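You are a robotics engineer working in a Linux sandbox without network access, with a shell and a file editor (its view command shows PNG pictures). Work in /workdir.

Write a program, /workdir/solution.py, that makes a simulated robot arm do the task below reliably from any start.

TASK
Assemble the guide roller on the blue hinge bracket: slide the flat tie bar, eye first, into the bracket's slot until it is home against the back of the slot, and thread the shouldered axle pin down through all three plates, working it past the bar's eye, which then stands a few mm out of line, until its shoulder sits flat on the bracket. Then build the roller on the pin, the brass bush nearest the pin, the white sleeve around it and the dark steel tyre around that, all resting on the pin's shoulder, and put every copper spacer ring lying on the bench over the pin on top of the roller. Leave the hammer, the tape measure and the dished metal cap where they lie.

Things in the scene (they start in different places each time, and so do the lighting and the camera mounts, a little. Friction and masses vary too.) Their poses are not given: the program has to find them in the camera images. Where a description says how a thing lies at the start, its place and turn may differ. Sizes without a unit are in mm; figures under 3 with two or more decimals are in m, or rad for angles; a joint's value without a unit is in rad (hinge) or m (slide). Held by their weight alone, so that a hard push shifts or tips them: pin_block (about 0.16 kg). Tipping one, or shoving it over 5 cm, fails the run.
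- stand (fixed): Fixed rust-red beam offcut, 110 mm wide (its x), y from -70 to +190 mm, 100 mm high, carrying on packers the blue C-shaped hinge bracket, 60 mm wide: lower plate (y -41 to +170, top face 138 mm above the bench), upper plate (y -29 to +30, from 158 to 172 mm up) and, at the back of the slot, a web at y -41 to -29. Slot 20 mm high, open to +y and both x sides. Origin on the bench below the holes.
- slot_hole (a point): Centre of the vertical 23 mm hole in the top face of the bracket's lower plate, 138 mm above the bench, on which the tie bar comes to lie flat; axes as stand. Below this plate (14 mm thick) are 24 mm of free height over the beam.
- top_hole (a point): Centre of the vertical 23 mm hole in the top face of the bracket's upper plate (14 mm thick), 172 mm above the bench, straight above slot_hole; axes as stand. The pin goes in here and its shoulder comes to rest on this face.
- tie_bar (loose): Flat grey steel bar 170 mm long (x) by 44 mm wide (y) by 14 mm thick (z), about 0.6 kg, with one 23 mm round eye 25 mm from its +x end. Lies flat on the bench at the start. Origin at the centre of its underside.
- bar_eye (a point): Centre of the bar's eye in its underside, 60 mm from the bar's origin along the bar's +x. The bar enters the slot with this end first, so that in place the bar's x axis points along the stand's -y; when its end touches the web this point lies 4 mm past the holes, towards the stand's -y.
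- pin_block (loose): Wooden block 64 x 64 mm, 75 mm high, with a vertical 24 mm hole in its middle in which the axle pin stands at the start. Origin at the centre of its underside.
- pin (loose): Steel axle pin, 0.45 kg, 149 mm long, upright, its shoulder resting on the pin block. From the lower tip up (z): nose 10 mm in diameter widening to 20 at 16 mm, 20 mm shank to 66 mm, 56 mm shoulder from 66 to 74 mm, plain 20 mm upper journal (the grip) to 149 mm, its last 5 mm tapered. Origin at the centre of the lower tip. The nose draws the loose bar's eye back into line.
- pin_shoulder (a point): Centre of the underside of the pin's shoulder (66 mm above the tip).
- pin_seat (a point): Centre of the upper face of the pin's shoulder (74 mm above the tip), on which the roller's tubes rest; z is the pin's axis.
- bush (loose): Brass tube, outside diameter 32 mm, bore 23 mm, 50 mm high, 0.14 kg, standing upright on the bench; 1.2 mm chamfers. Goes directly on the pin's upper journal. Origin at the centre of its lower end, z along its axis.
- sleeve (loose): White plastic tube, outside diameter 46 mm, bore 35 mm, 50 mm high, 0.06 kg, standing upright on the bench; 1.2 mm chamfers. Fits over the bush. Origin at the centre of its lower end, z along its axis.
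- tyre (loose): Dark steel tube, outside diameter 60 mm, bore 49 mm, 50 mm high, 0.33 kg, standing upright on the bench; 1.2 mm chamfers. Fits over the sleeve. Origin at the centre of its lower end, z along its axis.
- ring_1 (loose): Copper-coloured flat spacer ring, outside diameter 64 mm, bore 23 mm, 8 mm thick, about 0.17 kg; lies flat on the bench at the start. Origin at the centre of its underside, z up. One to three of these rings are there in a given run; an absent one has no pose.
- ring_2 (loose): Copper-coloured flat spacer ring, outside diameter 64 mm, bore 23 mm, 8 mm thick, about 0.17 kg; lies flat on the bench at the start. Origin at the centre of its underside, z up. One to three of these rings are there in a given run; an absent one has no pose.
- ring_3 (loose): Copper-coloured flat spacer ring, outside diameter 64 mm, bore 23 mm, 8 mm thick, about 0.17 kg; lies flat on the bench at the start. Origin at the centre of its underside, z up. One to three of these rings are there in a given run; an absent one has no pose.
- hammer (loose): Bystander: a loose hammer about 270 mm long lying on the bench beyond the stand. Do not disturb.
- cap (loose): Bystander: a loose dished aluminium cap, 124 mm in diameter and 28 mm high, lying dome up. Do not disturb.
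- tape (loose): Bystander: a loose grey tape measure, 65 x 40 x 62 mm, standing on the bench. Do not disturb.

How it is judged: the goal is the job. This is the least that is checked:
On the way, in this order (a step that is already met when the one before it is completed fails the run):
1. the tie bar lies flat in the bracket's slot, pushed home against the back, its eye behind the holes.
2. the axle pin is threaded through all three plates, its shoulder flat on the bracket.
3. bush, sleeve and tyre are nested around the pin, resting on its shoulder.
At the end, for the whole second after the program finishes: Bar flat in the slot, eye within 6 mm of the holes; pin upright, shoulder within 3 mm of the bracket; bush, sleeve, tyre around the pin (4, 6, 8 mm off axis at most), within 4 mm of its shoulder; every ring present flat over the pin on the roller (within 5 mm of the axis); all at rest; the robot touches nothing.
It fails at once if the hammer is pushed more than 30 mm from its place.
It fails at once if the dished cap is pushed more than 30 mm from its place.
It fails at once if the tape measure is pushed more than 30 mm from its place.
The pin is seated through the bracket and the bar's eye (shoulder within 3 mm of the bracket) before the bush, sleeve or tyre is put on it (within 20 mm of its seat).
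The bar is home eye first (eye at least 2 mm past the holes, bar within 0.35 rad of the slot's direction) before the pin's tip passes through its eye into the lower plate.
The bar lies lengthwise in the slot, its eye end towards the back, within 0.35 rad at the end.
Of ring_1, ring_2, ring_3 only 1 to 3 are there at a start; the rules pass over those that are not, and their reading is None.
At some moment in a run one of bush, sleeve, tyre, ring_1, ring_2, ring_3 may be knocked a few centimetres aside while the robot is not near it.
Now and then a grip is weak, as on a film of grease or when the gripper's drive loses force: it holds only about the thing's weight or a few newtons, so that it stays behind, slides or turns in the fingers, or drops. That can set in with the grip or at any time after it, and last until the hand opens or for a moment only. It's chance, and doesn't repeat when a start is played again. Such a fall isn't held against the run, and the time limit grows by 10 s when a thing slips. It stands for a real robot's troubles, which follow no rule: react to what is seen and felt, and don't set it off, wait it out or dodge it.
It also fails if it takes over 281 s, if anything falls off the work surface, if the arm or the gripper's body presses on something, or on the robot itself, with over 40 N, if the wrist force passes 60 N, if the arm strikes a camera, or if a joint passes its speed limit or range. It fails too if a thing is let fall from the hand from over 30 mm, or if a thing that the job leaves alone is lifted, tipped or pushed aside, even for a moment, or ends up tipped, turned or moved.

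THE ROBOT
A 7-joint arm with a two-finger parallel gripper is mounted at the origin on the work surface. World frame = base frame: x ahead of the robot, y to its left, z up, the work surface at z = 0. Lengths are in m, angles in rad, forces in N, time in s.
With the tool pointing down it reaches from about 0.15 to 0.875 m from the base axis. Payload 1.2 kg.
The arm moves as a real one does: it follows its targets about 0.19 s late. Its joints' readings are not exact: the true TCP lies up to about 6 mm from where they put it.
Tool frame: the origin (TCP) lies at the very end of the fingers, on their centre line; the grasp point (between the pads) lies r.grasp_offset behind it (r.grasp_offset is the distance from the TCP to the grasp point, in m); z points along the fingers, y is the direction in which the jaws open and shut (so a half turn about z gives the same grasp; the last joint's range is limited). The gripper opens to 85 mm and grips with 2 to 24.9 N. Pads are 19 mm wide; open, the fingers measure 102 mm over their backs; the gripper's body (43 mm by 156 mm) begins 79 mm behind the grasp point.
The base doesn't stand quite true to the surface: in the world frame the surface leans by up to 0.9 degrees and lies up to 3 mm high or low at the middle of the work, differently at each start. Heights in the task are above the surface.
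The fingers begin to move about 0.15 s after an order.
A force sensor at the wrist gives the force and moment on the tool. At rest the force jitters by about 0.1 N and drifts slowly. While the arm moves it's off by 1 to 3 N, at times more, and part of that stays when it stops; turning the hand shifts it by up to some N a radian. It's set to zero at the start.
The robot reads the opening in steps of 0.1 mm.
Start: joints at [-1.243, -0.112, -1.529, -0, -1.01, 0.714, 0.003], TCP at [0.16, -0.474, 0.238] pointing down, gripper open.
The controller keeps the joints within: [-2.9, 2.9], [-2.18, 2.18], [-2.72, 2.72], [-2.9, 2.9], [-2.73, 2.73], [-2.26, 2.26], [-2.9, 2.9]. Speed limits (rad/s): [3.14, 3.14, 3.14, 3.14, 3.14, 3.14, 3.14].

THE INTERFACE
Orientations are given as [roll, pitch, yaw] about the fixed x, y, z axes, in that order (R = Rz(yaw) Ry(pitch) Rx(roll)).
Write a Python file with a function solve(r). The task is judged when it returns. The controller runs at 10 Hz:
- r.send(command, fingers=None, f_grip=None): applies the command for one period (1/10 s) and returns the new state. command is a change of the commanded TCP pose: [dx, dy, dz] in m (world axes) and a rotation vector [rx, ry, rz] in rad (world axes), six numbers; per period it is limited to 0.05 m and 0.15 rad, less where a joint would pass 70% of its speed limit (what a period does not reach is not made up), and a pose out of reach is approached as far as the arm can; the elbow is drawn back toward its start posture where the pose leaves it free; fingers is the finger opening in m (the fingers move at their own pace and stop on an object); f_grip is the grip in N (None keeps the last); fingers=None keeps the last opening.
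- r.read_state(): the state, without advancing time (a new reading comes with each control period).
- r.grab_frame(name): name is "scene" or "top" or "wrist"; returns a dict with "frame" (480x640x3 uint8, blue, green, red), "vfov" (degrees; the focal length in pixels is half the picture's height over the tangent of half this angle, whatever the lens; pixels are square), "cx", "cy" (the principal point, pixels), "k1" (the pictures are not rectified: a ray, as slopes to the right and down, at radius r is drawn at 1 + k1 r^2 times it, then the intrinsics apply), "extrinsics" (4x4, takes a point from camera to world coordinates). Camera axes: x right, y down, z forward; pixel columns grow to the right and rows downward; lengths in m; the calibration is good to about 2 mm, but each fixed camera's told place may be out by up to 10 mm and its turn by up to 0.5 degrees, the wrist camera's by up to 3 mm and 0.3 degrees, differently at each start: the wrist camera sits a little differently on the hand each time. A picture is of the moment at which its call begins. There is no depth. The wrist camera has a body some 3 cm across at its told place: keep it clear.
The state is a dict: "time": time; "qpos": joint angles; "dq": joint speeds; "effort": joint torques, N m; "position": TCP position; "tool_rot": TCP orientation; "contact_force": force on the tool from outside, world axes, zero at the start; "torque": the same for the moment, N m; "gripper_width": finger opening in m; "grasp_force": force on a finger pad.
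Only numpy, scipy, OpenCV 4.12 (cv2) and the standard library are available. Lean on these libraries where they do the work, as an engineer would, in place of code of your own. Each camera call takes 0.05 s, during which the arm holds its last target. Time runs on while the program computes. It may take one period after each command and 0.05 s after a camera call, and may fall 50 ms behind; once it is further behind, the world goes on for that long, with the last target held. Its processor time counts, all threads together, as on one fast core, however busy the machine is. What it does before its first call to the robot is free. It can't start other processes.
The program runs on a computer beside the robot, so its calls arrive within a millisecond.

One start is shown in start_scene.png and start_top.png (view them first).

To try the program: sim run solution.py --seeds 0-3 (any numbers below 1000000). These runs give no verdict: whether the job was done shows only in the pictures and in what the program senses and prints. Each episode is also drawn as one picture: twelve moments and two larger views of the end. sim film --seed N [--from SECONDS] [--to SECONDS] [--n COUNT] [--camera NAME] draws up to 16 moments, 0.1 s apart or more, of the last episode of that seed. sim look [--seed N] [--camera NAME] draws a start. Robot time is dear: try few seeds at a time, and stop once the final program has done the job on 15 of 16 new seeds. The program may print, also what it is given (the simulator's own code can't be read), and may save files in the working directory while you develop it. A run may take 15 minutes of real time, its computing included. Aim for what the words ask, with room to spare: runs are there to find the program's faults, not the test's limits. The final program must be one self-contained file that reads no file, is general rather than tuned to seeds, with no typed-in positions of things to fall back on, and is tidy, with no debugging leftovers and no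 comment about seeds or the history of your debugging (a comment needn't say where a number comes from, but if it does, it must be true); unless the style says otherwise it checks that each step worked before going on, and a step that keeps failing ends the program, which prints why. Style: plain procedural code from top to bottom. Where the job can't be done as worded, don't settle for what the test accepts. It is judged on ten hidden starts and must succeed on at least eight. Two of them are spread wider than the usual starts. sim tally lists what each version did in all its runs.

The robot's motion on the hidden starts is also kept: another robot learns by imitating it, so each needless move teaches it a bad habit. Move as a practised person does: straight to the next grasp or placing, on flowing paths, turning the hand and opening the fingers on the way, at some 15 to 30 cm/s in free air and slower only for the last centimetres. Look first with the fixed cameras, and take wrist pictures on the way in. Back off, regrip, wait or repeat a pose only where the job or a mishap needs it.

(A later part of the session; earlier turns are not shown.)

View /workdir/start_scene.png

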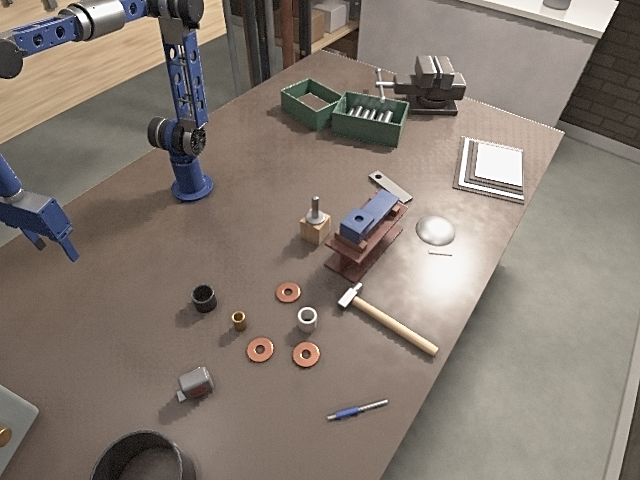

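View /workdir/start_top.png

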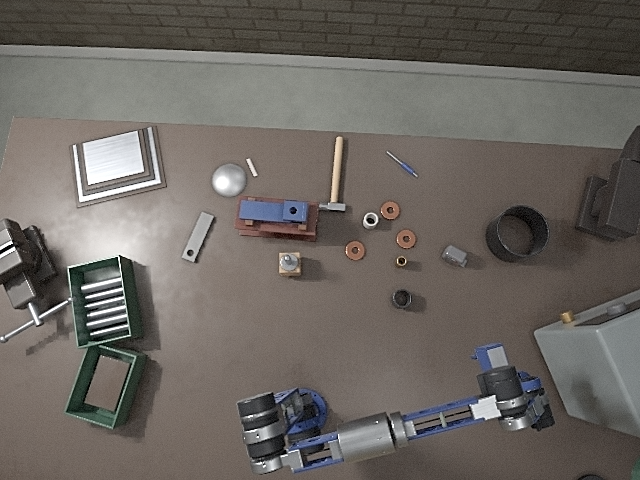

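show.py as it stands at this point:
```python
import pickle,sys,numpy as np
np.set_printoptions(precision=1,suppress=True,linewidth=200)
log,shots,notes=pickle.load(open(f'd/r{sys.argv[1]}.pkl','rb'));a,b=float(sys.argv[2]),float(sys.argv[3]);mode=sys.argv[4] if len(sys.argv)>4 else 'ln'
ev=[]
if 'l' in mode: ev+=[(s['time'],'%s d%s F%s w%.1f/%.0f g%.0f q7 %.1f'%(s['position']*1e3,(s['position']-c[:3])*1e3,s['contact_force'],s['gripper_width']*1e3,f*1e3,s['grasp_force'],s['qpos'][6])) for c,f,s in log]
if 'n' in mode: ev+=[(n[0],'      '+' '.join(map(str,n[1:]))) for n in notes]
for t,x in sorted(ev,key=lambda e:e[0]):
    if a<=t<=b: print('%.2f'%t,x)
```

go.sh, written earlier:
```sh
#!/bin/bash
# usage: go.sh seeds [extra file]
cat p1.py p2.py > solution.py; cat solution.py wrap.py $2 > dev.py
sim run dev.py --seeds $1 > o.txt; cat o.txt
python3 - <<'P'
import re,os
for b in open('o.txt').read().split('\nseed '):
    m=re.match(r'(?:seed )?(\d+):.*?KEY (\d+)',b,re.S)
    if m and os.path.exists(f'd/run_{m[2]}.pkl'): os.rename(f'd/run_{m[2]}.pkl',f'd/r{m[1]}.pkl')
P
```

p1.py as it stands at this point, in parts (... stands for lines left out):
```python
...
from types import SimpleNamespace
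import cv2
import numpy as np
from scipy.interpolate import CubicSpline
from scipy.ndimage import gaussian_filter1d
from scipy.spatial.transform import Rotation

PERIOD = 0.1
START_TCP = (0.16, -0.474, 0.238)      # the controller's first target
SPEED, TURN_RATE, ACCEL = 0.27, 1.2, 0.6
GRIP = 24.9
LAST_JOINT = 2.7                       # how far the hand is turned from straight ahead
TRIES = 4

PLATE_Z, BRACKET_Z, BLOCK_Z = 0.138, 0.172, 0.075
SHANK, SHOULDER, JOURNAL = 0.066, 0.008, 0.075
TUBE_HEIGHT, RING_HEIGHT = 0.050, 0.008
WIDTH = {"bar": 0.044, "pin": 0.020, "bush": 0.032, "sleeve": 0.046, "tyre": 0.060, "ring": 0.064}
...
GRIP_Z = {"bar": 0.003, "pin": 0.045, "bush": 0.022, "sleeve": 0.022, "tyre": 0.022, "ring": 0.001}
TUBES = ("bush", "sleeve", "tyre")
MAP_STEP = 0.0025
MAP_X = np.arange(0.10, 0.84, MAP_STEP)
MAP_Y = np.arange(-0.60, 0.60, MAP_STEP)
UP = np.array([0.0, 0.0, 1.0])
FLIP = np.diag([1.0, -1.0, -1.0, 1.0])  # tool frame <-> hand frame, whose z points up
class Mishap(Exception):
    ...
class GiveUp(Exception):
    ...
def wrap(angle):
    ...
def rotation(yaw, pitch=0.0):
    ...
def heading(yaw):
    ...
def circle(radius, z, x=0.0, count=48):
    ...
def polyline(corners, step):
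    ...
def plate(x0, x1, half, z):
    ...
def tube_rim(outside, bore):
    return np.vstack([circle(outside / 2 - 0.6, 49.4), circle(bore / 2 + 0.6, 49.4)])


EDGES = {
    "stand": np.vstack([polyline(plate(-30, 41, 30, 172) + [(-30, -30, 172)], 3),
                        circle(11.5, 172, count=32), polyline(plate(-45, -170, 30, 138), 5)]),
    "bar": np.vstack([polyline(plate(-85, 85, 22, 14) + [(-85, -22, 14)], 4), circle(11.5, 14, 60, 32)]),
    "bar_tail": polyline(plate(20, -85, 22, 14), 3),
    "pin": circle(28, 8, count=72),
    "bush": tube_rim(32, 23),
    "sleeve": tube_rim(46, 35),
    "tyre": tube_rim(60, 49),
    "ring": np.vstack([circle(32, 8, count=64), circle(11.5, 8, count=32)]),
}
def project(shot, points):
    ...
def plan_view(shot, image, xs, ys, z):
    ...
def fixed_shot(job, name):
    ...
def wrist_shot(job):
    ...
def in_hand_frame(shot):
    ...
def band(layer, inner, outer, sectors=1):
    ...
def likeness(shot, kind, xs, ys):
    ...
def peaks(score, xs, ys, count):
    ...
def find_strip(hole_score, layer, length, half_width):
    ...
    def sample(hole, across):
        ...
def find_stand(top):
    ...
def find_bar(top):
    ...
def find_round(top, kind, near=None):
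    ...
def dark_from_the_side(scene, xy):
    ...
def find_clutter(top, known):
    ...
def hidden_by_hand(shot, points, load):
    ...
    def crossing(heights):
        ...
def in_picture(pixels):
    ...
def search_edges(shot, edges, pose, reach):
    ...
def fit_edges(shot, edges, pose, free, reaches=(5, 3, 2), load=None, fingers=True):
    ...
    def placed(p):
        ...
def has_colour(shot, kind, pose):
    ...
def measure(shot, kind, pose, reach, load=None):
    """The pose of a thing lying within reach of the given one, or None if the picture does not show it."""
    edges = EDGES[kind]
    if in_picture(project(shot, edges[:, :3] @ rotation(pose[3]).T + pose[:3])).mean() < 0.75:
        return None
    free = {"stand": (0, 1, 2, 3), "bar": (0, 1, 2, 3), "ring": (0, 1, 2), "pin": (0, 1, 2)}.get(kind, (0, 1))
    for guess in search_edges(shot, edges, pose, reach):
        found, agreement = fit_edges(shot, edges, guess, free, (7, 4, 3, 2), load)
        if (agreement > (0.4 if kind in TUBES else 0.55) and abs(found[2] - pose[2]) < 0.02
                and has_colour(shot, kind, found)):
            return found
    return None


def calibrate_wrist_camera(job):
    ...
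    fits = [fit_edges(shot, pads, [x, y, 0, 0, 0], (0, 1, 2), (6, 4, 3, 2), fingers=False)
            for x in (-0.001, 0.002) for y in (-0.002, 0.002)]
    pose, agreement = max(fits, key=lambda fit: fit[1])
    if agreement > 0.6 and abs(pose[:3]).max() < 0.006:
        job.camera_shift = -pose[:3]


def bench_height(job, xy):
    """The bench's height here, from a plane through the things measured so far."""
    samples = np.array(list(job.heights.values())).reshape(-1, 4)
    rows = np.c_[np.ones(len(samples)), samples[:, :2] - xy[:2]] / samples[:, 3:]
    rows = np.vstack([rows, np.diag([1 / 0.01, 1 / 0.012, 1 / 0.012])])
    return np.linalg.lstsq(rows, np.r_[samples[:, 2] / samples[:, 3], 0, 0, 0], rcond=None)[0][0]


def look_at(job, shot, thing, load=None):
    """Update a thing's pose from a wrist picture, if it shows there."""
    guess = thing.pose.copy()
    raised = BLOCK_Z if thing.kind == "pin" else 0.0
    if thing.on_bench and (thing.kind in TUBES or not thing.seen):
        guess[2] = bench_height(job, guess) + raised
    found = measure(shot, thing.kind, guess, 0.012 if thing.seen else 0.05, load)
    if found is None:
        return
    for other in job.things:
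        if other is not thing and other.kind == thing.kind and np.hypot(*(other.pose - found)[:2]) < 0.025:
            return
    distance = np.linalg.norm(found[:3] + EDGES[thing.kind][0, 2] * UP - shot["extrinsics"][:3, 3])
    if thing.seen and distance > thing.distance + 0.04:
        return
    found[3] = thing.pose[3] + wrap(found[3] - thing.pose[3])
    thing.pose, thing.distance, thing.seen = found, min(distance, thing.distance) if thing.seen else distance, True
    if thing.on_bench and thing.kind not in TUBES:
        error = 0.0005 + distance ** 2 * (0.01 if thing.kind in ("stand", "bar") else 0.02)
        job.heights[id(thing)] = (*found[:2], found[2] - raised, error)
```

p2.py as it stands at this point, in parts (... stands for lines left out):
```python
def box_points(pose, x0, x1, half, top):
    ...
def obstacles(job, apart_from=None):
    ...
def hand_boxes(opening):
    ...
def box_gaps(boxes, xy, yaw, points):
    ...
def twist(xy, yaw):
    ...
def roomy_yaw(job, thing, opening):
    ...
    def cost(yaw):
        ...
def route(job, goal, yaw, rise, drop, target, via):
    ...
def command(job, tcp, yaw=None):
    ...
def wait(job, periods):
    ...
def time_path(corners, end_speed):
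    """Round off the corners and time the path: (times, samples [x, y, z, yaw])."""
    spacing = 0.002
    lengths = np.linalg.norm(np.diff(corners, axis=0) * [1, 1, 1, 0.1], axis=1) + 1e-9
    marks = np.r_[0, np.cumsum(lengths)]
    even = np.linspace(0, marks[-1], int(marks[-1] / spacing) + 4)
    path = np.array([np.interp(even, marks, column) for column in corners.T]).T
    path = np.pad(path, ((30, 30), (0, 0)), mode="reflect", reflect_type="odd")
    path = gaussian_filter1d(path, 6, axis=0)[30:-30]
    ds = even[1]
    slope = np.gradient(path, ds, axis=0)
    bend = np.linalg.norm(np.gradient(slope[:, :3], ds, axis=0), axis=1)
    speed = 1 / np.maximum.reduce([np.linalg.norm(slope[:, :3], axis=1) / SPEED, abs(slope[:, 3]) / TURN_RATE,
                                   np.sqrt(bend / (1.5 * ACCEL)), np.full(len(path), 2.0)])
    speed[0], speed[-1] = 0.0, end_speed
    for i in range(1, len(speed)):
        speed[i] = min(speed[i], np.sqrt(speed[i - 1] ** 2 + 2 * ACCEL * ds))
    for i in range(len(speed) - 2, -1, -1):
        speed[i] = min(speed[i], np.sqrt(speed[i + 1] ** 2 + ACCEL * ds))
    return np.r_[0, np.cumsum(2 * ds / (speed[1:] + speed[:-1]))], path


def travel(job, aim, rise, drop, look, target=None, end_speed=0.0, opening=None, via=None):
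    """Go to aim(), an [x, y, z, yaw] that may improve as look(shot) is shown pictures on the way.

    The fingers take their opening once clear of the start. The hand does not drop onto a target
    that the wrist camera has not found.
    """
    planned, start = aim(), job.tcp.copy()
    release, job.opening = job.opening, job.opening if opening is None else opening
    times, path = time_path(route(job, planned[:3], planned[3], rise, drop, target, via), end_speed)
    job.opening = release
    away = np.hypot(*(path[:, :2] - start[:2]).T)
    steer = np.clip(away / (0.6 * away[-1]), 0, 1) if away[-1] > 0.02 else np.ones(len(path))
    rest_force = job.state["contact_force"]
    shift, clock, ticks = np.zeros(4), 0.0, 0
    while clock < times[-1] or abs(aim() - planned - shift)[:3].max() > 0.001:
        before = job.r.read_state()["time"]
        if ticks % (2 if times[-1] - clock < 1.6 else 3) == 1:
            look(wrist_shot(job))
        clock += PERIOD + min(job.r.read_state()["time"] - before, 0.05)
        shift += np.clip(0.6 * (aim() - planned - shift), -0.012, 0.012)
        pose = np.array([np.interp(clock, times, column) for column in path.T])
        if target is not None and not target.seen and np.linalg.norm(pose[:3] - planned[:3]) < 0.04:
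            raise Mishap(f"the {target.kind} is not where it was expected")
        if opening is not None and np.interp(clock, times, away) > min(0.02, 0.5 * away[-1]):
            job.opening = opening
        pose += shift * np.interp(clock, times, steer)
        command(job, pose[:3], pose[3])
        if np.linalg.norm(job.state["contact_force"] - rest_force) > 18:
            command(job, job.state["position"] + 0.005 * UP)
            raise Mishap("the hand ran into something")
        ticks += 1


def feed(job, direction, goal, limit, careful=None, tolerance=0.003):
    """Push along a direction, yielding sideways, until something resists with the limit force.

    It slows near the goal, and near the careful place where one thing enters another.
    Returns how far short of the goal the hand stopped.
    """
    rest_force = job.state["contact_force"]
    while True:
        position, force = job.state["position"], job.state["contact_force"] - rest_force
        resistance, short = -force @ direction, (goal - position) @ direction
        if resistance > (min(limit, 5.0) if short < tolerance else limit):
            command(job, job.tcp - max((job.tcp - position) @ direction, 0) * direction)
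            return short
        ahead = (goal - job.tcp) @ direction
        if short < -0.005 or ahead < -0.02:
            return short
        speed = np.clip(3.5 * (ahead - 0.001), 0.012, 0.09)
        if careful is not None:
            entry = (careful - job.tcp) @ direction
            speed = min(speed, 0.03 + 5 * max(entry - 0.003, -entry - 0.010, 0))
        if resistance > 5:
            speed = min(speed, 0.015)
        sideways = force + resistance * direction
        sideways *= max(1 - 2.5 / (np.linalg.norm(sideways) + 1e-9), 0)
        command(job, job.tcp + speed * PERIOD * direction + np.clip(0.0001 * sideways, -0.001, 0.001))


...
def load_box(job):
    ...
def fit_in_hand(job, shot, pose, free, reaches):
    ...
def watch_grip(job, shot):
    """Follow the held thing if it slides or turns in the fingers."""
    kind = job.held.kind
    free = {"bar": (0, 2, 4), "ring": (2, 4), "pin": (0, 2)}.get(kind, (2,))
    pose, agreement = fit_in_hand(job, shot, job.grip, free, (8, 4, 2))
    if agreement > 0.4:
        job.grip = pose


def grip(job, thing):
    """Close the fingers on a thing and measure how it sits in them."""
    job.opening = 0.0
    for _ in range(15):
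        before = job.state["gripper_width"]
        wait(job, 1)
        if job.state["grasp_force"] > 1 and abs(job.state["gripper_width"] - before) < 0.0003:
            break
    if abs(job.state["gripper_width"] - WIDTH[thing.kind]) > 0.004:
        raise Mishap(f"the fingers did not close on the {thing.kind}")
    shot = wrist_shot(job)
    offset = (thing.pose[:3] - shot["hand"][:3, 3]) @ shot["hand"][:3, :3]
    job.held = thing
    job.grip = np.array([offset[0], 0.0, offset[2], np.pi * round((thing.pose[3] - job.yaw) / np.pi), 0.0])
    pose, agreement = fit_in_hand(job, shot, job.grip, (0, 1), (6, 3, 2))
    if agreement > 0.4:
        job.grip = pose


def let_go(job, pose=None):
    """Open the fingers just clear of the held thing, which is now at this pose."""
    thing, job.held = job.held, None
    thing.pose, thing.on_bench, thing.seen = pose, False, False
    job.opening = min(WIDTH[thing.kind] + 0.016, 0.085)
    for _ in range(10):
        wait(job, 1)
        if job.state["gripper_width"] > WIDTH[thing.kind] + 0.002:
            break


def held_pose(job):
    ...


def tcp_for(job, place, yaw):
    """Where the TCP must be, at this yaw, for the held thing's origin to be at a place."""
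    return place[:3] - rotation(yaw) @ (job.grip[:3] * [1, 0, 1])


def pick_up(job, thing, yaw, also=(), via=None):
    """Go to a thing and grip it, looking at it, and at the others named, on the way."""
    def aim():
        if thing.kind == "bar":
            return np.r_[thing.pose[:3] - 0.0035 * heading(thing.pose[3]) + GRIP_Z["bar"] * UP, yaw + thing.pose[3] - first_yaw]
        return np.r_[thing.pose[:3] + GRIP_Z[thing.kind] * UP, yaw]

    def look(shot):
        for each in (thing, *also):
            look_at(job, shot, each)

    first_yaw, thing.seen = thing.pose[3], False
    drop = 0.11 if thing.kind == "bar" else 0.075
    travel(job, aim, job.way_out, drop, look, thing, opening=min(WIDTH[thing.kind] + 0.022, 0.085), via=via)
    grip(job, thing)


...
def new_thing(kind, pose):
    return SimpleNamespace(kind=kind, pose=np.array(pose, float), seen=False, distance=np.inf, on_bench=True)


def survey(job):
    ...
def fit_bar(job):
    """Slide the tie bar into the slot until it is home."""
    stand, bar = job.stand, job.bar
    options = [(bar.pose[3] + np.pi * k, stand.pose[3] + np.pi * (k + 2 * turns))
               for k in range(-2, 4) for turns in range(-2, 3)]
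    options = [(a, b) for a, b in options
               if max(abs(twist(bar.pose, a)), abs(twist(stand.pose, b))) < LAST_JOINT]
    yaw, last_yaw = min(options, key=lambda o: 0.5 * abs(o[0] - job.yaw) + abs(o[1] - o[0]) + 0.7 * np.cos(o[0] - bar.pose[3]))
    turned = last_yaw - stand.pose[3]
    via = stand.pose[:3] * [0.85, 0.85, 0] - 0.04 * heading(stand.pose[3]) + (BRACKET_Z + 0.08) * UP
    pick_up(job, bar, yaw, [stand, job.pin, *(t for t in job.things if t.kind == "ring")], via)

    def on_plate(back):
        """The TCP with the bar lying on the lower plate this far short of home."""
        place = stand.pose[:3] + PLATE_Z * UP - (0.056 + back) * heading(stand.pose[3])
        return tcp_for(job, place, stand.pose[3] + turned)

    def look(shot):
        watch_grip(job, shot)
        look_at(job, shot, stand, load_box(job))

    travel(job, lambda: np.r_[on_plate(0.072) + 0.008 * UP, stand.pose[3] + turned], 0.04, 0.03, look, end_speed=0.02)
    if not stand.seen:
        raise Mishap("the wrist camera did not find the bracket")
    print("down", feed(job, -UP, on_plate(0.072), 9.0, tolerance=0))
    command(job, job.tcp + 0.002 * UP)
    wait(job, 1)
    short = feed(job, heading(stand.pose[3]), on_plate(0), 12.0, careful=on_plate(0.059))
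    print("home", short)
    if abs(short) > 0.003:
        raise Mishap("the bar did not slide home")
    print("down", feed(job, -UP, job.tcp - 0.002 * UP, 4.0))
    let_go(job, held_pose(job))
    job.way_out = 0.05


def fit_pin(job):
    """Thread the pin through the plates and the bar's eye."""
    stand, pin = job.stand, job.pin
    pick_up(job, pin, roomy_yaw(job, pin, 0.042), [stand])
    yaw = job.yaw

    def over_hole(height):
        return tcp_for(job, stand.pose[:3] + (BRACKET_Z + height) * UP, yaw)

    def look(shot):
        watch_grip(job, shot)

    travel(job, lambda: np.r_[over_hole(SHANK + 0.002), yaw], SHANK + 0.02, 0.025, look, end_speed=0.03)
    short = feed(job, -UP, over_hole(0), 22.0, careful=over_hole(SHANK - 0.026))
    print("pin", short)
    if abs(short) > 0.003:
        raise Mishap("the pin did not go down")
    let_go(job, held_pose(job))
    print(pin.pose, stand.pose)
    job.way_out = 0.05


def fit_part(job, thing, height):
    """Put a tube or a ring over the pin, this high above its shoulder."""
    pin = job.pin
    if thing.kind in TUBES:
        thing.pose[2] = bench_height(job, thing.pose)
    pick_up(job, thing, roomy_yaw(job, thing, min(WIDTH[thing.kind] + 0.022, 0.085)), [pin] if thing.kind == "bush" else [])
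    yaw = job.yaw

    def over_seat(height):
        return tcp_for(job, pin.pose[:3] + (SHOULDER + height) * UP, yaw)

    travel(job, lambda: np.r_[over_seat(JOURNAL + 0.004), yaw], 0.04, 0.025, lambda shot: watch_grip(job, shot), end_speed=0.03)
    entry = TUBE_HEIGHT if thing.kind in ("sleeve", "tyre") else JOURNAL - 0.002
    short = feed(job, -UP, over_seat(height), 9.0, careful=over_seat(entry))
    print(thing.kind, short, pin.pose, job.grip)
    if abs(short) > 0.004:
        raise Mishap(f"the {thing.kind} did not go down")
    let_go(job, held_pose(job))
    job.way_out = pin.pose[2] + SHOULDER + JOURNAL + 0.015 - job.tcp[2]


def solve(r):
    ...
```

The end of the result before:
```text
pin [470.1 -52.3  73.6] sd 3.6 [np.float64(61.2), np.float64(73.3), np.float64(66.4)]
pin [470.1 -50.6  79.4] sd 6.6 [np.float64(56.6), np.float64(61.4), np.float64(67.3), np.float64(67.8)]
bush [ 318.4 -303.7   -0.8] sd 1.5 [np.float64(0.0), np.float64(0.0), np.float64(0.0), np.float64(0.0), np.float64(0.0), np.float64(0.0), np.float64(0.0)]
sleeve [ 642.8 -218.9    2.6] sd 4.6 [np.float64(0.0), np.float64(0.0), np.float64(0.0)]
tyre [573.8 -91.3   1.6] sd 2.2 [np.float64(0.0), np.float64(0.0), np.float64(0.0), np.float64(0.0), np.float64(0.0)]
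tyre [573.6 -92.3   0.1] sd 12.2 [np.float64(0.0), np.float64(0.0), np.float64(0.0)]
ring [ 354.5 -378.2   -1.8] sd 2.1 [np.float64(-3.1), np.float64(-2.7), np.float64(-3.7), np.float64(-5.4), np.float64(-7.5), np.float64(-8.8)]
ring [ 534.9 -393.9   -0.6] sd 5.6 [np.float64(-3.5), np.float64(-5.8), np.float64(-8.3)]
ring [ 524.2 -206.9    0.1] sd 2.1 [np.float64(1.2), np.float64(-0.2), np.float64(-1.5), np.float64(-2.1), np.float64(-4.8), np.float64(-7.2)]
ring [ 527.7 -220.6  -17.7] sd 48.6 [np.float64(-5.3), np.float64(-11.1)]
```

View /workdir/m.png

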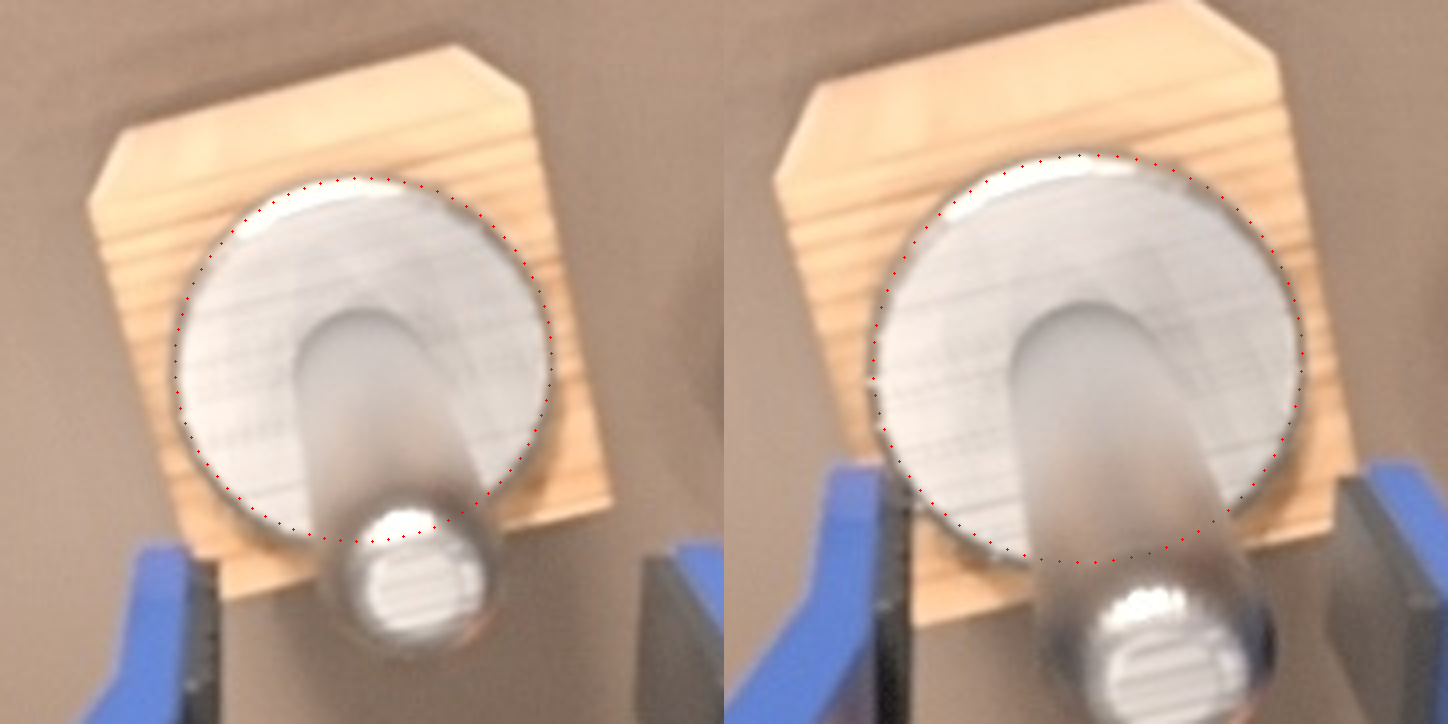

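```bash
cd /workdir; python3 - <<'E'
s=open('p1.py').read()
def rep(a,b):
    global s
    assert a in s,a
    s=s.replace(a,b)
rep('"pin": circle(28, 8, count=72)','"pin": circle(27.4, 8, count=72)')
rep('''    "bar": np.vstack([polyline''','''    "bracket_top": np.vstack([polyline(plate(-30, 41, 30, 172) + [(-30, -30, 172)], 3), circle(11.5, 172, count=32)]),
    "bar": np.vstack([polyline''')
rep('''{"stand": (0, 1, 2, 3), "bar": (0, 1, 2, 3), "ring": (0, 1, 2), "pin": (0, 1, 2)}.get(kind, (0, 1))''','''{"stand": (0, 1, 2, 3), "bar": (0, 1, 2, 3), "ring": (0, 1, 2), "bar_tail": (0, 1, 3)}.get(kind, (0, 1))''')
rep("0.27, 1.2, 0.6","0.27, 1.2, 0.5")
s=s[:s.index('def bench_height')]+'''def bench_height(job, xy):
    """The bench's height here, from a plane through the things measured so far."""
    samples = np.array(list(job.heights.values())).reshape(-1, 4)
    rows = np.c_[np.ones(len(samples)), samples[:, :2] - xy[:2]] / samples[:, 3:]
    rows = np.vstack([rows, np.diag([1 / 0.01, 1 / 0.012, 1 / 0.012])])
    return np.linalg.lstsq(rows, np.r_[samples[:, 2] / samples[:, 3], 0, 0, 0], rcond=None)[0][0]


def look_at(job, shot, thing, load=None):
    """Improve the pose of a thing on the bench from a wrist picture, if it shows there.

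    Its height comes from all sightings together, its place from the nearest line of sight.
    """
    guess = thing.pose.copy()
    if not thing.sights:
        guess[2] = bench_height(job, guess) + thing.raised
    found = measure(shot, thing.kind, guess, 0.012 if thing.sights else 0.05, load)
    if found is None or any(other is not thing and other.kind == thing.kind
                            and np.hypot(*(other.pose - found)[:2]) < 0.03 for other in job.things):
        return
    sight = found[:3] + EDGES[thing.kind][0, 2] * UP - shot["extrinsics"][:3, 3]
    distance = np.linalg.norm(sight)
    along = np.outer(sight, sight) / distance ** 2
    size_error = {"stand": 0.02, "bar": 0.02, "ring": 0.07}.get(thing.kind, np.inf) * distance ** 2
    weight = (np.eye(3) - along) / (0.005 * distance) ** 2 + along / size_error ** 2
    thing.sights.append(SimpleNamespace(pose=found, ray=sight, distance=distance, weight=weight))

    spread = np.linalg.inv(sum(s.weight for s in thing.sights) + np.eye(3))
    place = spread @ (sum(s.weight @ s.pose[:3] for s in thing.sights) + guess[:3])
    if not thing.felt:
        job.heights[id(thing)] = (*place[:2], place[2] - thing.raised, np.sqrt(spread[2, 2] + 0.0006 ** 2))
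    z = bench_height(job, place) + thing.raised
    if thing.felt:
        z = thing.pose[2]
    elif thing.kind in ("stand", "bar", "ring"):
        z += (place[2] - z) / (1 + spread[2, 2] / 0.0015 ** 2)
    nearest = min(thing.sights, key=lambda s: s.distance)
    thing.pose = np.r_[nearest.pose[:3] + nearest.ray * (z - nearest.pose[2]) / nearest.ray[2], nearest.pose[3:]]
'''
open('p1.py','w').write(s)
s=open('p2.py').read()
rep('''    speed[0], speed[-1] = 0.0, end_speed
''','''    speed = np.minimum(speed, 0.02 + 7 * even)
    speed[0], speed[-1] = 0.0, end_speed
''')
rep('''        if ticks % (2 if times[-1] - clock < 1.6 else 3) == 1:
''','''        left = aim()[:3] - job.tcp
        homing = target is not None and np.hypot(*left[:2]) < 0.2
        if np.linalg.norm(left) > (0.015 if homing else 0.03) and (homing or ticks % 4 == 3):
''')
rep("not target.seen and","not target.sights and")
rep('''        ticks += 1
''','''        ticks += 1
    job.rest_force = job.state["contact_force"]
''')
rep('''    rest_force = job.state["contact_force"]
    while True:
        position, force = job.state["position"], job.state["contact_force"] - rest_force''','''    while True:
        position, force = job.state["position"], job.state["contact_force"] - job.rest_force''')
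rep("if resistance > (min(limit, 5.0) if short < tolerance else limit):\n            command(job, job.tcp - max((job.tcp - position) @ direction, 0) * direction)",
    "if resistance > (touch if short < tolerance else limit):\n            job.opening = job.opening\n            command(job, job.tcp - ((job.tcp - position) @ direction + 0.0005) * direction)")
rep("def feed(job, direction, goal, limit, careful=None, tolerance=0.003):","def feed(job, direction, goal, touch, limit, careful=None, tolerance=0.003):")
rep("sideways = force + resistance * direction","sideways = (force + resistance * direction) * [1, 1, 0]")
rep("feed(job, -UP, on_plate(0.072), 9.0, tolerance=0))\n    command(job, job.tcp + 0.002 * UP)\n    wait(job, 1)","feed(job, -UP, on_plate(0.072), 7.0, 7.0))\n    job.tcp_z = 0\n    stand.pose[2] = held_pose(job)[2] - PLATE_Z\n    stand.felt = True\n    job.heights[id(stand)] = (*stand.pose[:3], 0.0007)\n    command(job, job.tcp + 0.0005 * UP)")
rep("on_plate(0), 12.0,","on_plate(0), 6.0, 12.0,")
rep('''    print("down", feed(job, -UP, job.tcp - 0.002 * UP, 4.0))\n''','')
rep("over_hole(0), 22.0,","over_hole(0), 8.0, 22.0,")
rep("over_seat(height), 9.0,","over_seat(height), 4.0, 9.0,")
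rep("thing.pose, thing.on_bench, thing.seen = pose, False, False","thing.pose = pose")
rep("first_yaw, thing.seen = thing.pose[3], False","first_yaw, thing.sights = thing.pose[3], []")
rep("seen=False, distance=np.inf, on_bench=True)",'sights=[], felt=False, raised=BLOCK_Z * (kind == "pin"))')
rep("if not stand.seen:","if not stand.sights:")
rep('''job.pin, *(t for t in job.things if t.kind == "ring")]''','''*job.things[1:]]''')
rep('''"ring": (2, 4), "pin": (0, 2)}''','''"ring": (2, 4)}''')
rep('''    pick_up(job, pin, roomy_yaw(job, pin, 0.042), [stand])''','''    def spy(shot):
        p = measure(shot, "bar_tail", job.bar.pose, 0.01)
        q = measure(shot, "bracket_top", stand.pose, 0.01)
    pick_up(job, pin, roomy_yaw(job, pin, 0.042), spy=spy)''')
rep("also=(), via=None):","also=(), via=None, spy=None):")
rep('''            look_at(job, shot, each)
''','''            look_at(job, shot, each)
        if spy: spy(shot)
''')
rep('''[pin] if thing.kind == "bush" else [])''','''spy=lambda shot: measure(shot, "pin", pin.pose, 0.01) if thing.kind == "bush" else measure(shot, job.last.kind, job.last.pose, 0.01))''')
rep('''    job.way_out = pin.pose[2]''','''    job.last = thing
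    print(thing.pose)
    job.way_out = pin.pose[2]''')
rep('''    if thing.kind in TUBES:
        thing.pose[2] = bench_height(job, thing.pose)
''','')
open('p2.py','w').write(s)
E
time ./go.sh 0-1
```

```text
seed 0: ran (23.91 s, 0.76 s of it while the program computed)
  peaks (forces smoothed over 0.04 s; joint_speed as a share of its limit): {'wrist_N': 9.86, 'joint_speed': 0.49}
  printed:
    down 0.0024289010197114103
    home -0.0020158715368623135
    pin -0.003439546231797347
    Stopped: the pin did not go down
    KEY 2296353 T 22.6083
seed 1: ran (22.67 s, 0.82 s of it while the program computed)
  peaks (forces smoothed over 0.04 s; joint_speed as a share of its limit): {'wrist_N': 8.72, 'joint_speed': 0.52}
  printed:
    down 0.002758455341665078
    home -0.0017727553149118839
    pin -0.00471459204801955
    Stopped: the pin did not go down
    KEY 2421742 T 21.325
seed 0 drawn, picture: /workdir/pics/film_33_0.png
seed 1 drawn, picture: /workdir/pics/film_33_1.png
2 run

real	0m43.273s
user	0m0.054s
sys	0m0.009s
```

```bash
cd /workdir; for s in 0 1; do python3 show.py $s 0 30 n | grep -v "ring\|bush\|tyre\|sleeve"; python3 show.py $s 0 30 l | tail -22;done; python3 show.py 0 9.5 15 l
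```

```text
3.06       pin [469.  -50.7  73.7   0.    0. ]
3.51       pin [470.7 -52.2  73.7   0.    0. ]
3.96       pin [471.5 -52.3  74.7   0.    0. ]
4.31       stand [ 617.8  129.5    2.2 4564.4    0. ]
4.46       stand [ 618.4  129.6    2.6 4566.5    0. ]
4.61       bar [ 396.8  318.1    8.5 1804.9    0. ]
4.61       stand [ 619.1  129.7    2.2 4566.9    0. ]
4.76       bar [ 396.7  318.8    7.5 1804.5    0. ]
4.76       stand [ 618.8  129.8    4.2 4566.3    0. ]
4.91       bar [ 396.7  319.3    7.2 1804.4    0. ]
5.06       bar [ 396.6  319.7    6.7 1804.3    0. ]
5.21       bar [ 396.5  320.1    6.5 1804.1    0. ]
5.36       bar [ 396.5  320.4    6.2 1803.8    0. ]
5.51       bar [ 396.6  320.6    6.2 1803.4    0. ]
5.66       bar [ 396.5  320.9    5.7 1803.2    0. ]
5.81       bar [ 396.2  321.     5.5 1803.3    0. ]
5.96       bar [ 396.1  321.     5.9 1803.4    0. ]
6.91       hand [ 3.3 -0.1 -3.8  0.   0. ] 0.98
7.26       hand [  3.5  -0.1  -3.2   0.  -18.2] 0.95
7.71       hand [  4.   -0.1  -3.4   0.  -14.2] 0.79
8.16       hand [  3.2  -0.1  -3.6   0.  -15.8] 0.92
8.61       hand [  3.4  -0.1  -3.7   0.  -17.1] 0.86
9.06       hand [  3.1  -0.1  -3.9   0.  -10.2] 0.93
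9.51       hand [  3.1  -0.1  -3.6   0.  -15.6] 0.92
14.56       bar_tail [ 624.6  183.2  145.7 4566.2    0. ]
15.01       bar_tail [ 624.5  183.4  145.7 4568.8    0. ]
15.26       bar_tail [ 623.3  182.9  145.7 4568.2    0. ]
15.56       bracket_top [ 614.2  128.5    5.2 4566.5    0. ]
16.01       pin [469.2 -51.9  77.1   0.    0. ]
16.16       pin [468.8 -51.9  77.2   0.    0. ]
16.31       pin [470.6 -51.5  77.2   0.    0. ]
16.46       pin [470.3 -51.4  77.2   0.    0. ]
17.51       hand [    0.4    -0.1   -45.7 -3141.6     0. ] 0.63
17.86       hand [    0.4    -0.1   -46.1 -3141.6     0. ] 0.64
18.31       hand [    0.4    -0.1   -50.4 -3141.6     0. ] 0.67
18.76       hand [    0.4    -0.1   -46.8 -3141.6     0. ] 0.53
19.21       hand [    0.4    -0.1   -47.2 -3141.6     0. ] 0.51
20.51 [618.2 130.1 262.9] d[-0.1  0.1  4.2] F[-0.7 -1.2 -4.8] w19.4/0 g25 q7 -1.2
20.61 [618.3 129.9 260.6] d[-0.1 -0.1  5. ] F[-0.4 -1.4 -4.4] w19.4/0 g25 q7 -1.2
20.71 [617.  129.6 258.1] d[-1.3 -0.3  5.5] F[-0.9 -1.6 -4.8] w19.4/0 g25 q7 -1.2
20.81 [617.5 129.3 255.5] d[-0.9 -0.6  6.7] F[-1.4 -2.  -3.9] w19.4/0 g25 q7 -1.2
20.91 [617.8 128.1 252.2] d[-0.6 -1.9  9.3] F[-1.3 -1.8 -4.1] w19.4/0 g25 q7 -1.2
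21.01 [618.4 126.9 247.8] d[ 0.  -3.  10.9] F[-1.4 -0.8 -4.1] w19.4/0 g25 q7 -1.2
21.11 [618.2 127.9 242. ] d[-0.2 -2.1  9.2] F[-0.5 -1.6 -4.2] w19.4/0 g25 q7 -1.2
21.21 [617.9 128.5 237. ] d[-0.5 -1.4  6.8] F[-0.9 -2.2 -4.1] w19.4/0 g25 q7 -1.2
21.31 [618.  128.3 233.6] d[-0.4 -1.7  5. ] F[-1.5 -1.8 -4.7] w19.4/0 g25 q7 -1.2
21.41 [618.  128.5 231.2] d[-0.4 -1.5  3.9] F[-1.1 -1.7 -4. ] w19.4/0 g25 q7 -1.2
21.51 [618.  128.6 229.6] d[-0.4 -1.3  3.5] F[-1.3 -1.8 -4.6] w19.4/0 g25 q7 -1.2
21.61 [618.  128.7 228.4] d[-0.4 -1.3  3.4] F[-1.2 -2.2 -4.6] w19.4/0 g25 q7 -1.2
21.71 [618.1 129.1 227.2] d[-0.3 -0.8  3.5] F[-1.2 -2.4 -4.6] w19.4/0 g25 q7 -1.2
21.81 [618.2 129.5 226.2] d[-0.1 -0.4  3.6] F[-0.8 -2.1 -4.3] w19.4/0 g25 q7 -1.2
21.91 [618.2 129.7 225. ] d[-0.2 -0.3  3.7] F[-0.9 -2.5 -3.9] w19.4/0 g25 q7 -1.2
22.01 [618.2 129.8 223.9] d[-0.2 -0.1  3.8] F[-1.  -2.2 -4.1] w19.4/0 g25 q7 -1.2
22.11 [618.1 130.  222.7] d[-0.3 -0.   3.8] F[-0.9 -2.5 -4.2] w19.4/0 g25 q7 -1.2
22.21 [618.1 129.8 221.3] d[-0.3 -0.1  3.6] F[-1.1 -3.4 -2.6] w19.4/0 g25 q7 -1.2
22.31 [618.5 130.1 221.1] d[0.2 0.1 4.6] F[-1.3 -2.8  0. ] w19.4/0 g25 q7 -1.2
22.41 [618.7 130.  221. ] d[0.3 0.1 5.7] F[-1.9 -3.1  3.7] w19.4/0 g25 q7 -1.2
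22.51 [618.9 130.1 221. ] d[0.5 0.1 6.8] F[-2.9 -3.1  7.8] w19.4/0 g25 q7 -1.2
22.61 [619.1 130.2 220.9] d[ 0.7  0.2 -0.5] F[-3.4 -3.3  9.4] w19.4/0 g25 q7 -1.2
3.52       stand [ 638.6   19.8   -3.7 4914.2    0. ]
3.52       pin [454.6  -2.   72.7   0.    0. ]
3.98       stand [ 640.1   19.3   -2.6 4917.     0. ]
3.98       pin [456.2  -2.4  72.8   0.    0. ]
4.42       bar [ 500.1  369.5    8.7 2955.     0. ]
4.42       pin [457.3  -2.2  73.1   0.    0. ]
4.58       bar [ 500.3  371.     7.1 2956.8    0. ]
4.72       bar [ 500.5  371.6    6.6 2957.6    0. ]
4.88       bar [ 500.7  372.3    6.2 2958.4    0. ]
5.03       bar [ 500.6  373.5    4.3 2960.9    0. ]
5.17       bar [ 500.5  374.5    1.6 2963.9    0. ]
5.33       bar [ 500.7  375.     0.8 2963.7    0. ]
5.47       bar [ 500.7  375.3    0.3 2963.7    0. ]
5.62       bar [ 500.8  375.3    0.3 2964.5    0. ]
5.78       bar [ 500.8  375.2   -0.2 2964.7    0. ]
6.83       hand [ 4.2 -0.3 -3.9  0.   0. ] 0.66
7.17       hand [ 4.2 -0.3 -4.1  0.  -6.1] 0.69
7.62       hand [ 4.2 -0.3 -4.4  0.  -3.4] 0.72
8.07       hand [ 4.2 -0.3 -4.8  0.   2.8] 0.74
8.53       hand [ 4.3 -0.3 -4.2  0.  -8.2] 0.72
8.97       hand [ 4.3 -0.3 -4.6  0.  -4.4] 0.79
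13.53       bar_tail [ 628.3   72.3  139.5 4907.4    0. ]
13.68       bar_tail [ 628.8   72.3  139.5 4914.3    0. ]
13.82       bar_tail [ 628.8   72.4  139.5 4914.7    0. ]
13.97       pin [457.4  -4.7  75.5   0.    0. ]
13.97       bar_tail [ 628.7   72.4  139.5 4915.4    0. ]
14.12       pin [457.6  -5.   75.6   0.    0. ]
14.12       bar_tail [ 628.6   72.5  139.5 4915.8    0. ]
14.28       pin [457.3  -4.   75.6   0.    0. ]
14.28       bar_tail [ 628.4   72.5  139.5 4915.6    0. ]
14.43       pin [456.5  -2.4  75.6   0.    0. ]
14.43       bar_tail [ 628.    72.4  139.5 4914.4    0. ]
14.57       pin [456.9  -4.7  75.7   0.    0. ]
14.57       bar_tail [ 627.2   72.5  139.5 4913.7    0. ]
14.72       pin [456.5  -4.1  75.6   0.    0. ]
14.72       bar_tail [ 626.5   72.5  139.5 4913.9    0. ]
14.88       pin [456.   -3.8  75.6   0.    0. ]
14.88       bracket_top [ 636.9   19.8   -0.3 4917.     0. ]
15.03       pin [455.7  -3.4  75.5   0.    0. ]
15.18       pin [455.4  -3.1  75.5   0.    0. ]
15.32       pin [455.3  -3.   75.4   0.    0. ]
15.47       pin [455.4  -3.   75.4   0.    0. ]
16.43       hand [    0.2     0.    -45.7 -6283.2     0. ] 0.95
16.77       hand [    0.2     0.    -46.8 -6283.2     0. ] 0.91
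17.23       hand [    0.2     0.    -46.5 -6283.2     0. ] 0.89
17.68       hand [    0.2     0.    -47.7 -6283.2     0. ] 1.0
18.12       hand [    0.2     0.    -48.4 -6283.2     0. ] 0.91
19.23 [639.8  19.3 258.9] d[-0.3 -0.2  4.5] F[-0.3  0.5 -4.2] w19.4/0 g25 q7 -1.7
19.32 [639.8  18.9 255.8] d[-0.3 -0.5  4.4] F[-0.3  0.1 -4.3] w19.4/0 g25 q7 -1.7
19.43 [640.1  19.  253.4] d[-0.  -0.4  5. ] F[-0.2  0.3 -3.8] w19.4/0 g25 q7 -1.7
19.52 [640.3  18.3 251. ] d[ 0.2 -1.1  6.4] F[-0.5  0.  -4.1] w19.4/0 g25 q7 -1.7
19.62 [640.5  17.5 247.8] d[ 0.4 -1.9  9.1] F[-0.7  0.3 -3.7] w19.4/0 g25 q7 -1.7
19.73 [640.2  17.7 243.7] d[ 0.1 -1.7 11.1] F[-0.7  0.2 -3.8] w19.4/0 g25 q7 -1.7
19.82 [640.2  17.9 237.9] d[ 0.1 -1.5  9.3] F[ 0.  -0.7 -4. ] w19.4/0 g25 q7 -1.7
19.93 [640.1  18.1 233. ] d[ 0.  -1.3  7. ] F[-0.3 -0.8 -4.3] w19.4/0 g25 q7 -1.7
20.02 [639.8  18.8 229.5] d[-0.3 -0.6  5.2] F[-0.5 -0.1 -4.3] w19.4/0 g25 q7 -1.7
20.12 [639.8  19.1 227.1] d[-0.3 -0.3  4. ] F[-0.5 -0.1 -4. ] w19.4/0 g25 q7 -1.7
20.23 [639.8  19.2 225.5] d[-0.3 -0.2  3.6] F[-0.4 -0.2 -3.8] w19.4/0 g25 q7 -1.7
20.32 [639.8  19.2 224.3] d[-0.3 -0.2  3.6] F[-0.3 -0.5 -4.1] w19.4/0 g25 q7 -1.7
20.43 [639.8  19.2 223.1] d[-0.3 -0.2  3.7] F[ 0.  -0.3 -4.3] w19.4/0 g25 q7 -1.7
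20.52 [639.8  19.3 222. ] d[-0.3 -0.1  3.7] F[-0.1 -0.5 -3.8] w19.4/0 g25 q7 -1.7
20.62 [639.7  19.7 220.8] d[-0.5  0.3  3.7] F[-0.3 -0.8 -4. ] w19.4/0 g25 q7 -1.7
20.73 [639.6  19.8 219.7] d[-0.5  0.4  3.8] F[-0.5 -0.8 -3.6] w19.4/0 g25 q7 -1.7
20.82 [639.7  19.8 218.3] d[-0.4  0.3  3.6] F[-0.4 -0.6 -3.7] w19.4/0 g25 q7 -1.7
20.93 [639.7  19.7 216.7] d[-0.4  0.3  3.2] F[-0.4 -0.6 -4. ] w19.4/0 g25 q7 -1.7
21.02 [639.8  19.6 215.7] d[-0.3  0.2  3.4] F[-0.2 -0.6 -2.2] w19.4/0 g25 q7 -1.7
21.12 [639.9  19.5 215.5] d[-0.2  0.1  4.5] F[-0.2 -1.4  0.5] w19.4/0 g25 q7 -1.7
21.23 [640.1  19.3 215.4] d[-0.  -0.1  5.6] F[-0.8 -2.   3.8] w19.4/0 g25 q7 -1.7
21.32 [640.2  19.1 215.3] d[ 0.1 -0.3 -0.6] F[-1.5 -2.1  7. ] w19.4/0 g25 q7 -1.7
9.61 [607.3 266.2 200.1] d[-22.    4.9   0.7] F[ 0.2 -1.5 -5.2] w43.8/0 g25 q7 -0.7
9.71 [615.3 263.8 200.3] d[-19.9   4.    6.3] F[-2.  -0.7 -5.9] w43.8/0 g25 q7 -0.8
9.81 [626.  261.6 197.4] d[-11.1   2.3  14.2] F[-0.8 -1.6 -5.4] w43.8/0 g25 q7 -0.9
9.91 [632.9 258.8 191. ] d[-4.5 -0.5 18.9] F[-0.5 -0.9 -6.3] w43.8/0 g25 q7 -1.0
10.01 [635.6 255.4 184. ] d[-1.8 -3.9 20.7] F[-1.6 -1.9 -6.1] w43.8/0 g25 q7 -1.0
10.11 [639.1 257.7 174.5] d[ 1.7 -1.6 17.6] F[-0.3 -0.5 -6.1] w43.8/0 g25 q7 -1.0
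10.21 [637.3 259.4 165.2] d[-0.   0.2 12.1] F[-1.1 -1.5 -6.6] w43.8/0 g25 q7 -1.0
10.31 [634.1 261.2 158.1] d[-3.3  2.   5.8] F[-2.  -0.5 -6.3] w43.8/0 g25 q7 -1.0
10.41 [636.1 261.1 154.7] d[-1.2  1.8  4.7] F[-1.  -1.1 -6.1] w43.8/0 g25 q7 -1.0
10.51 [637.8 261.5 152.9] d[0.5 2.2 4.6] F[-0.2 -1.  -5.9] w43.8/0 g25 q7 -1.0
10.61 [636.3 261.4 150.8] d[-1.1  2.2  3.6] F[-0.9 -1.  -6. ] w43.8/0 g25 q7 -1.0
10.71 [635.4 260.3 148.9] d[-2.   1.   2.9] F[-1.  -1.7 -5.8] w43.8/0 g25 q7 -1.0
10.81 [636.4 260.1 147.5] d[-0.9  0.8  2.8] F[-0.9 -1.5 -5.8] w43.8/0 g25 q7 -1.0
10.91 [637.1 260.  147. ] d[-0.3  0.8  3.5] F[-0.8 -0.9 -4. ] w43.8/0 g25 q7 -1.0
11.01 [637.1 260.  146.8] d[-0.3  0.7  4.5] F[-1.6 -1.  -1.6] w43.8/0 g25 q7 -1.0
11.11 [637.3 260.  146.8] d[-0.1  0.7  5.7] F[-2.4 -1.5  1.9] w43.8/0 g25 q7 -1.0
11.21 [637.8 260.  146.8] d[ 0.4  0.8 -0.5] F[-2.8 -1.5  4.5] w43.8/0 g25 q7 -1.0
11.31 [637.8 260.  146.8] d[ 0.4  0.8 -1. ] F[-2.8 -1.5  4.2] w43.8/0 g25 q7 -1.0
11.41 [637.8 260.  146.8] d[ 1.6  8.7 -1. ] F[-1.8 -0.8  3.6] w43.8/0 g25 q7 -1.0
11.51 [638.2 258.2 146.8] d[ 2.6 10.8 -1. ] F[-1.2  0.9  1.5] w43.8/0 g25 q7 -1.0
11.61 [638.4 253.  146.8] d[ 3.2  8.6 -1. ] F[-0.5 -0.   1.2] w43.8/0 g25 q7 -1.0
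11.71 [636.7 247.7 146.7] d[ 1.9  6.3 -1.1] F[-0.3 -0.4  0.7] w43.8/0 g25 q7 -1.0
11.81 [635.5 244.  146.7] d[ 1.2  5.5 -1.1] F[-0.4 -0.3 -0.3] w43.8/0 g25 q7 -1.1
11.91 [634.4 240.6 146.7] d[ 0.5  5.  -1.1] F[-0.  -0.4 -0.9] w43.8/0 g25 q7 -1.1
12.01 [633.5 237.4 146.6] d[ 0.1  5.4 -1.2] F[-0.5 -0.8 -2.3] w43.8/0 g25 q7 -1.1
12.11 [632.7 234.2 146.6] d[ 0.1  7.3 -1.2] F[-0.4 -0.5 -2.5] w43.8/0 g25 q7 -1.1
12.21 [631.9 230.1 146.6] d[ 0.5 11.  -1.2] F[-0.7 -0.7 -3.3] w43.8/0 g25 q7 -1.1
12.31 [630.9 224.  146.5] d[ 0.7 13.9 -1.3] F[-0.6 -0.6 -4.2] w43.8/0 g25 q7 -1.1
12.41 [629.8 216.2 146.7] d[ 0.7 13.4 -1.1] F[-1.1 -0.6 -5.2] w43.8/0 g25 q7 -1.1
12.51 [628.8 208.  147. ] d[ 0.4 10.  -0.8] F[-0.7 -0.6 -5.4] w43.8/0 g25 q7 -1.1
12.61 [628.1 201.2 147.2] d[ 0.2  6.4 -0.6] F[-0.9 -0.9 -5.5] w43.8/0 g25 q7 -1.1
12.71 [627.8 196.  147.4] d[ 0.2  3.2 -0.4] F[-0.7 -1.5 -5.7] w43.8/0 g25 q7 -1.1
12.81 [627.8 192.2 147.5] d[ 0.3  0.7 -0.2] F[-0.6 -0.9 -6.1] w43.8/0 g25 q7 -1.1
12.91 [627.8 189.6 147.7] d[ 0.6 -0.7 -0.1] F[-0.8 -1.6 -6.1] w43.8/0 g25 q7 -1.1
13.01 [627.5 189.  147.9] d[ 0.5 -0.1  0.1] F[-0.4 -1.6 -5.9] w43.8/0 g25 q7 -1.1
13.11 [626.8 189.9 148.1] d[-0.1  1.9  0.3] F[-0.6 -1.2 -6.1] w43.8/0 g25 q7 -1.1
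13.21 [625.8 191.5 148.2] d[-0.9  4.8  0.4] F[-0.6 -1.6 -6. ] w43.8/0 g25 q7 -1.1
13.31 [625.3 191.4 148.2] d[-1.2  5.8  0.4] F[-0.8 -1.5 -6.2] w43.8/0 g25 q7 -1.1
13.41 [625.5 189.  148.3] d[-0.8  4.6  0.5] F[-1.  -1.1 -6.1] w43.8/0 g25 q7 -1.1
13.51 [625.7 186.8 148.3] d[-0.5  3.6  0.5] F[-1.  -0.9 -6. ] w43.8/0 g25 q7 -1.1
13.61 [626.2 186.2 148.5] d[0.2 4.3 0.7] F[-0.5  1.1 -5.9] w43.8/0 g25 q7 -1.1
13.71 [626.1 186.2 148.7] d[0.3 5.4 1. ] F[-0.6  2.5 -6. ] w43.8/0 g25 q7 -1.1
13.81 [626.1 186.2 149. ] d[0.4 6.6 1.2] F[-0.5  4.5 -5.8] w43.8/0 g25 q7 -1.1
13.91 [626.1 186.1 149.1] d[0.6 7.7 1.4] F[-0.4  5.6 -5.7] w43.8/0 g25 q7 -1.1
14.01 [626.1 186.1 149.3] d[-0.6 -0.4  1.5] F[-0.5  6.2 -5.8] w43.8/0 g25 q7 -1.1
14.11 [626.  186.2 149.2] d[-0.7 -0.4  1.5] F[ 0.4  3.1 -6.1] w43.8/60 g25 q7 -1.1
14.21 [623.8 183.7 149.8] d[-2.9 -2.9  2. ] F[-0.7 -1.  -0.4] w46.6/60 g0 q7 -1.1
14.31 [627.6 181.8 151.6] d[ 0.9 -4.7  2.1] F[-0. -1.  0.] w56.9/60 g0 q7 -1.1
14.41 [626.8 180.2 152. ] d[ 0.1 -6.3 -1.7] F[-0.9 -1.7  0.1] w59.6/60 g0 q7 -1.1
14.51 [627.5 181.7 153.3] d[ 0.8 -4.8 -8.8] F[-0.7 -1.3  0.1] w60.0/60 g0 q7 -1.1
14.66 [627.1 185.8 159.9] d[  0.7  -0.3 -23.1] F[-0.9 -1.4 -0.7] w60.0/60 g0 q7 -1.1
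14.76 [624.9 188.9 168.6] d[  0.3   5.6 -24.9] F[-1.1 -0.3 -0.6] w60.0/60 g0 q7 -1.1
14.86 [625.4 187.7 182. ] d[  5.5  11.7 -16.2] F[-0.7 -1.7 -0.2] w60.0/60 g0 q7 -1.1
14.96 [622.2 183.6 192.2] d[11.5 21.6 -6.9] F[-1.1 -1.  -0.2] w60.0/42 g0 q7 -1.1
```

```bash
cd /workdir; python3 - <<'E'
s=open('p2.py').read()
def rep(a,b):
    global s
    assert a in s,a
    s=s.replace(a,b)
rep('''    job.tcp_z = 0
    stand.pose[2] = held_pose(job)[2] - PLATE_Z
    stand.felt = True
    job.heights[id(stand)] = (*stand.pose[:3], 0.0007)
''','')
rep("    if agreement > 0.4:\n        job.grip = pose\n\n\ndef grip","    if agreement > 0.4 and (kind in (\"bar\", \"ring\") or job.grip[2] - pose[2] > 0.006):\n        job.grip = pose\n\n\ndef grip")
open('p2.py','w').write(s)
E
time ./go.sh 0-1
```

```text
seed 0: ran (65.83 s, 0.88 s of it while the program computed)
  peaks (forces smoothed over 0.04 s; joint_speed as a share of its limit): {'wrist_N': 9.63, 'joint_speed': 0.49}
  printed:
    down 0.00236574443446963
    home -0.0019576611758211583
    pin -0.0002882824700862485
    [0.619  0.1297 0.1744 1.4255 0.    ] [0.6184 0.1295 0.0028 4.5671 0.    ]
    bush 0.00399223485245323 [0.619  0.1297 0.1744 1.4255 0.    ] [ 0.0005  0.0004 -0.0228 -3.1416  0.    ]
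    [0.6194 0.1297 0.1864 1.4255 0.    ]
    sleeve -0.0005097319631757746 [0.619  0.1297 0.1744 1.4255 0.    ] [ 0.0001  0.0003 -0.023  -3.1416  0.    ]
    [0.619  0.1298 0.1819 1.4255 0.    ]
    tyre -0.00038699559443192144 [0.619  0.1297 0.1744 1.4255 0.    ] [ 0.001   0.0002 -0.0228 -6.2832  0.    ]
    [ 0.6196  0.1301  0.182  -1.018   0.    ]
    ring -0.003873630172599646 [0.619  0.1297 0.1744 1.4255 0.    ] [-0.0003  0.0004 -0.0035 -6.2832 -0.0086]
    [ 0.6193  0.1289  0.2285 -1.2972  0.    ]
    Stopped: the fingers did not close on the ring
    KEY 2296353 T 64.3833
seed 1: ran (53.72 s, 0.87 s of it while the program computed)
  peaks (forces smoothed over 0.04 s; joint_speed as a share of its limit): {'wrist_N': 10.38, 'joint_speed': 0.51}
  printed:
    down 0.0028993067739824796
    home -0.0017731923736252443
    pin 0.00010821754062181888
    [ 0.6404  0.0189  0.169  -1.3661  0.    ] [ 0.6401  0.0193 -0.003   4.917   0.    ]
    bush -0.001794336862821183 [ 0.6404  0.0189  0.169  -1.3661  0.    ] [ 0.0005  0.0004 -0.0229 -6.2832  0.    ]
    [ 0.6411  0.0191  0.1752 -1.3661  0.    ]
    sleeve -0.001068498729658779 [ 0.6404  0.0189  0.169  -1.3661  0.    ] [ 0.0001  0.0003 -0.0229 -6.2832  0.    ]
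    [ 0.6404  0.0191  0.1759 -1.3661  0.    ]
    tyre -0.0018436764247372617 [ 0.6404  0.0189  0.169  -1.3661  0.    ] [ 0.      0.0004 -0.0228 -6.2832  0.    ]
    [ 0.6405  0.0192  0.1751 -1.3661  0.    ]
    Stopped: the fingers did not close on the ring
    KEY 2421742 T 52.3
seed 0 drawn, picture: /workdir/pics/film_35_0.png
seed 1 drawn, picture: /workdir/pics/film_35_1.png
2 run

real	2m13.536s
user	0m0.045s
sys	0m0.007s
```

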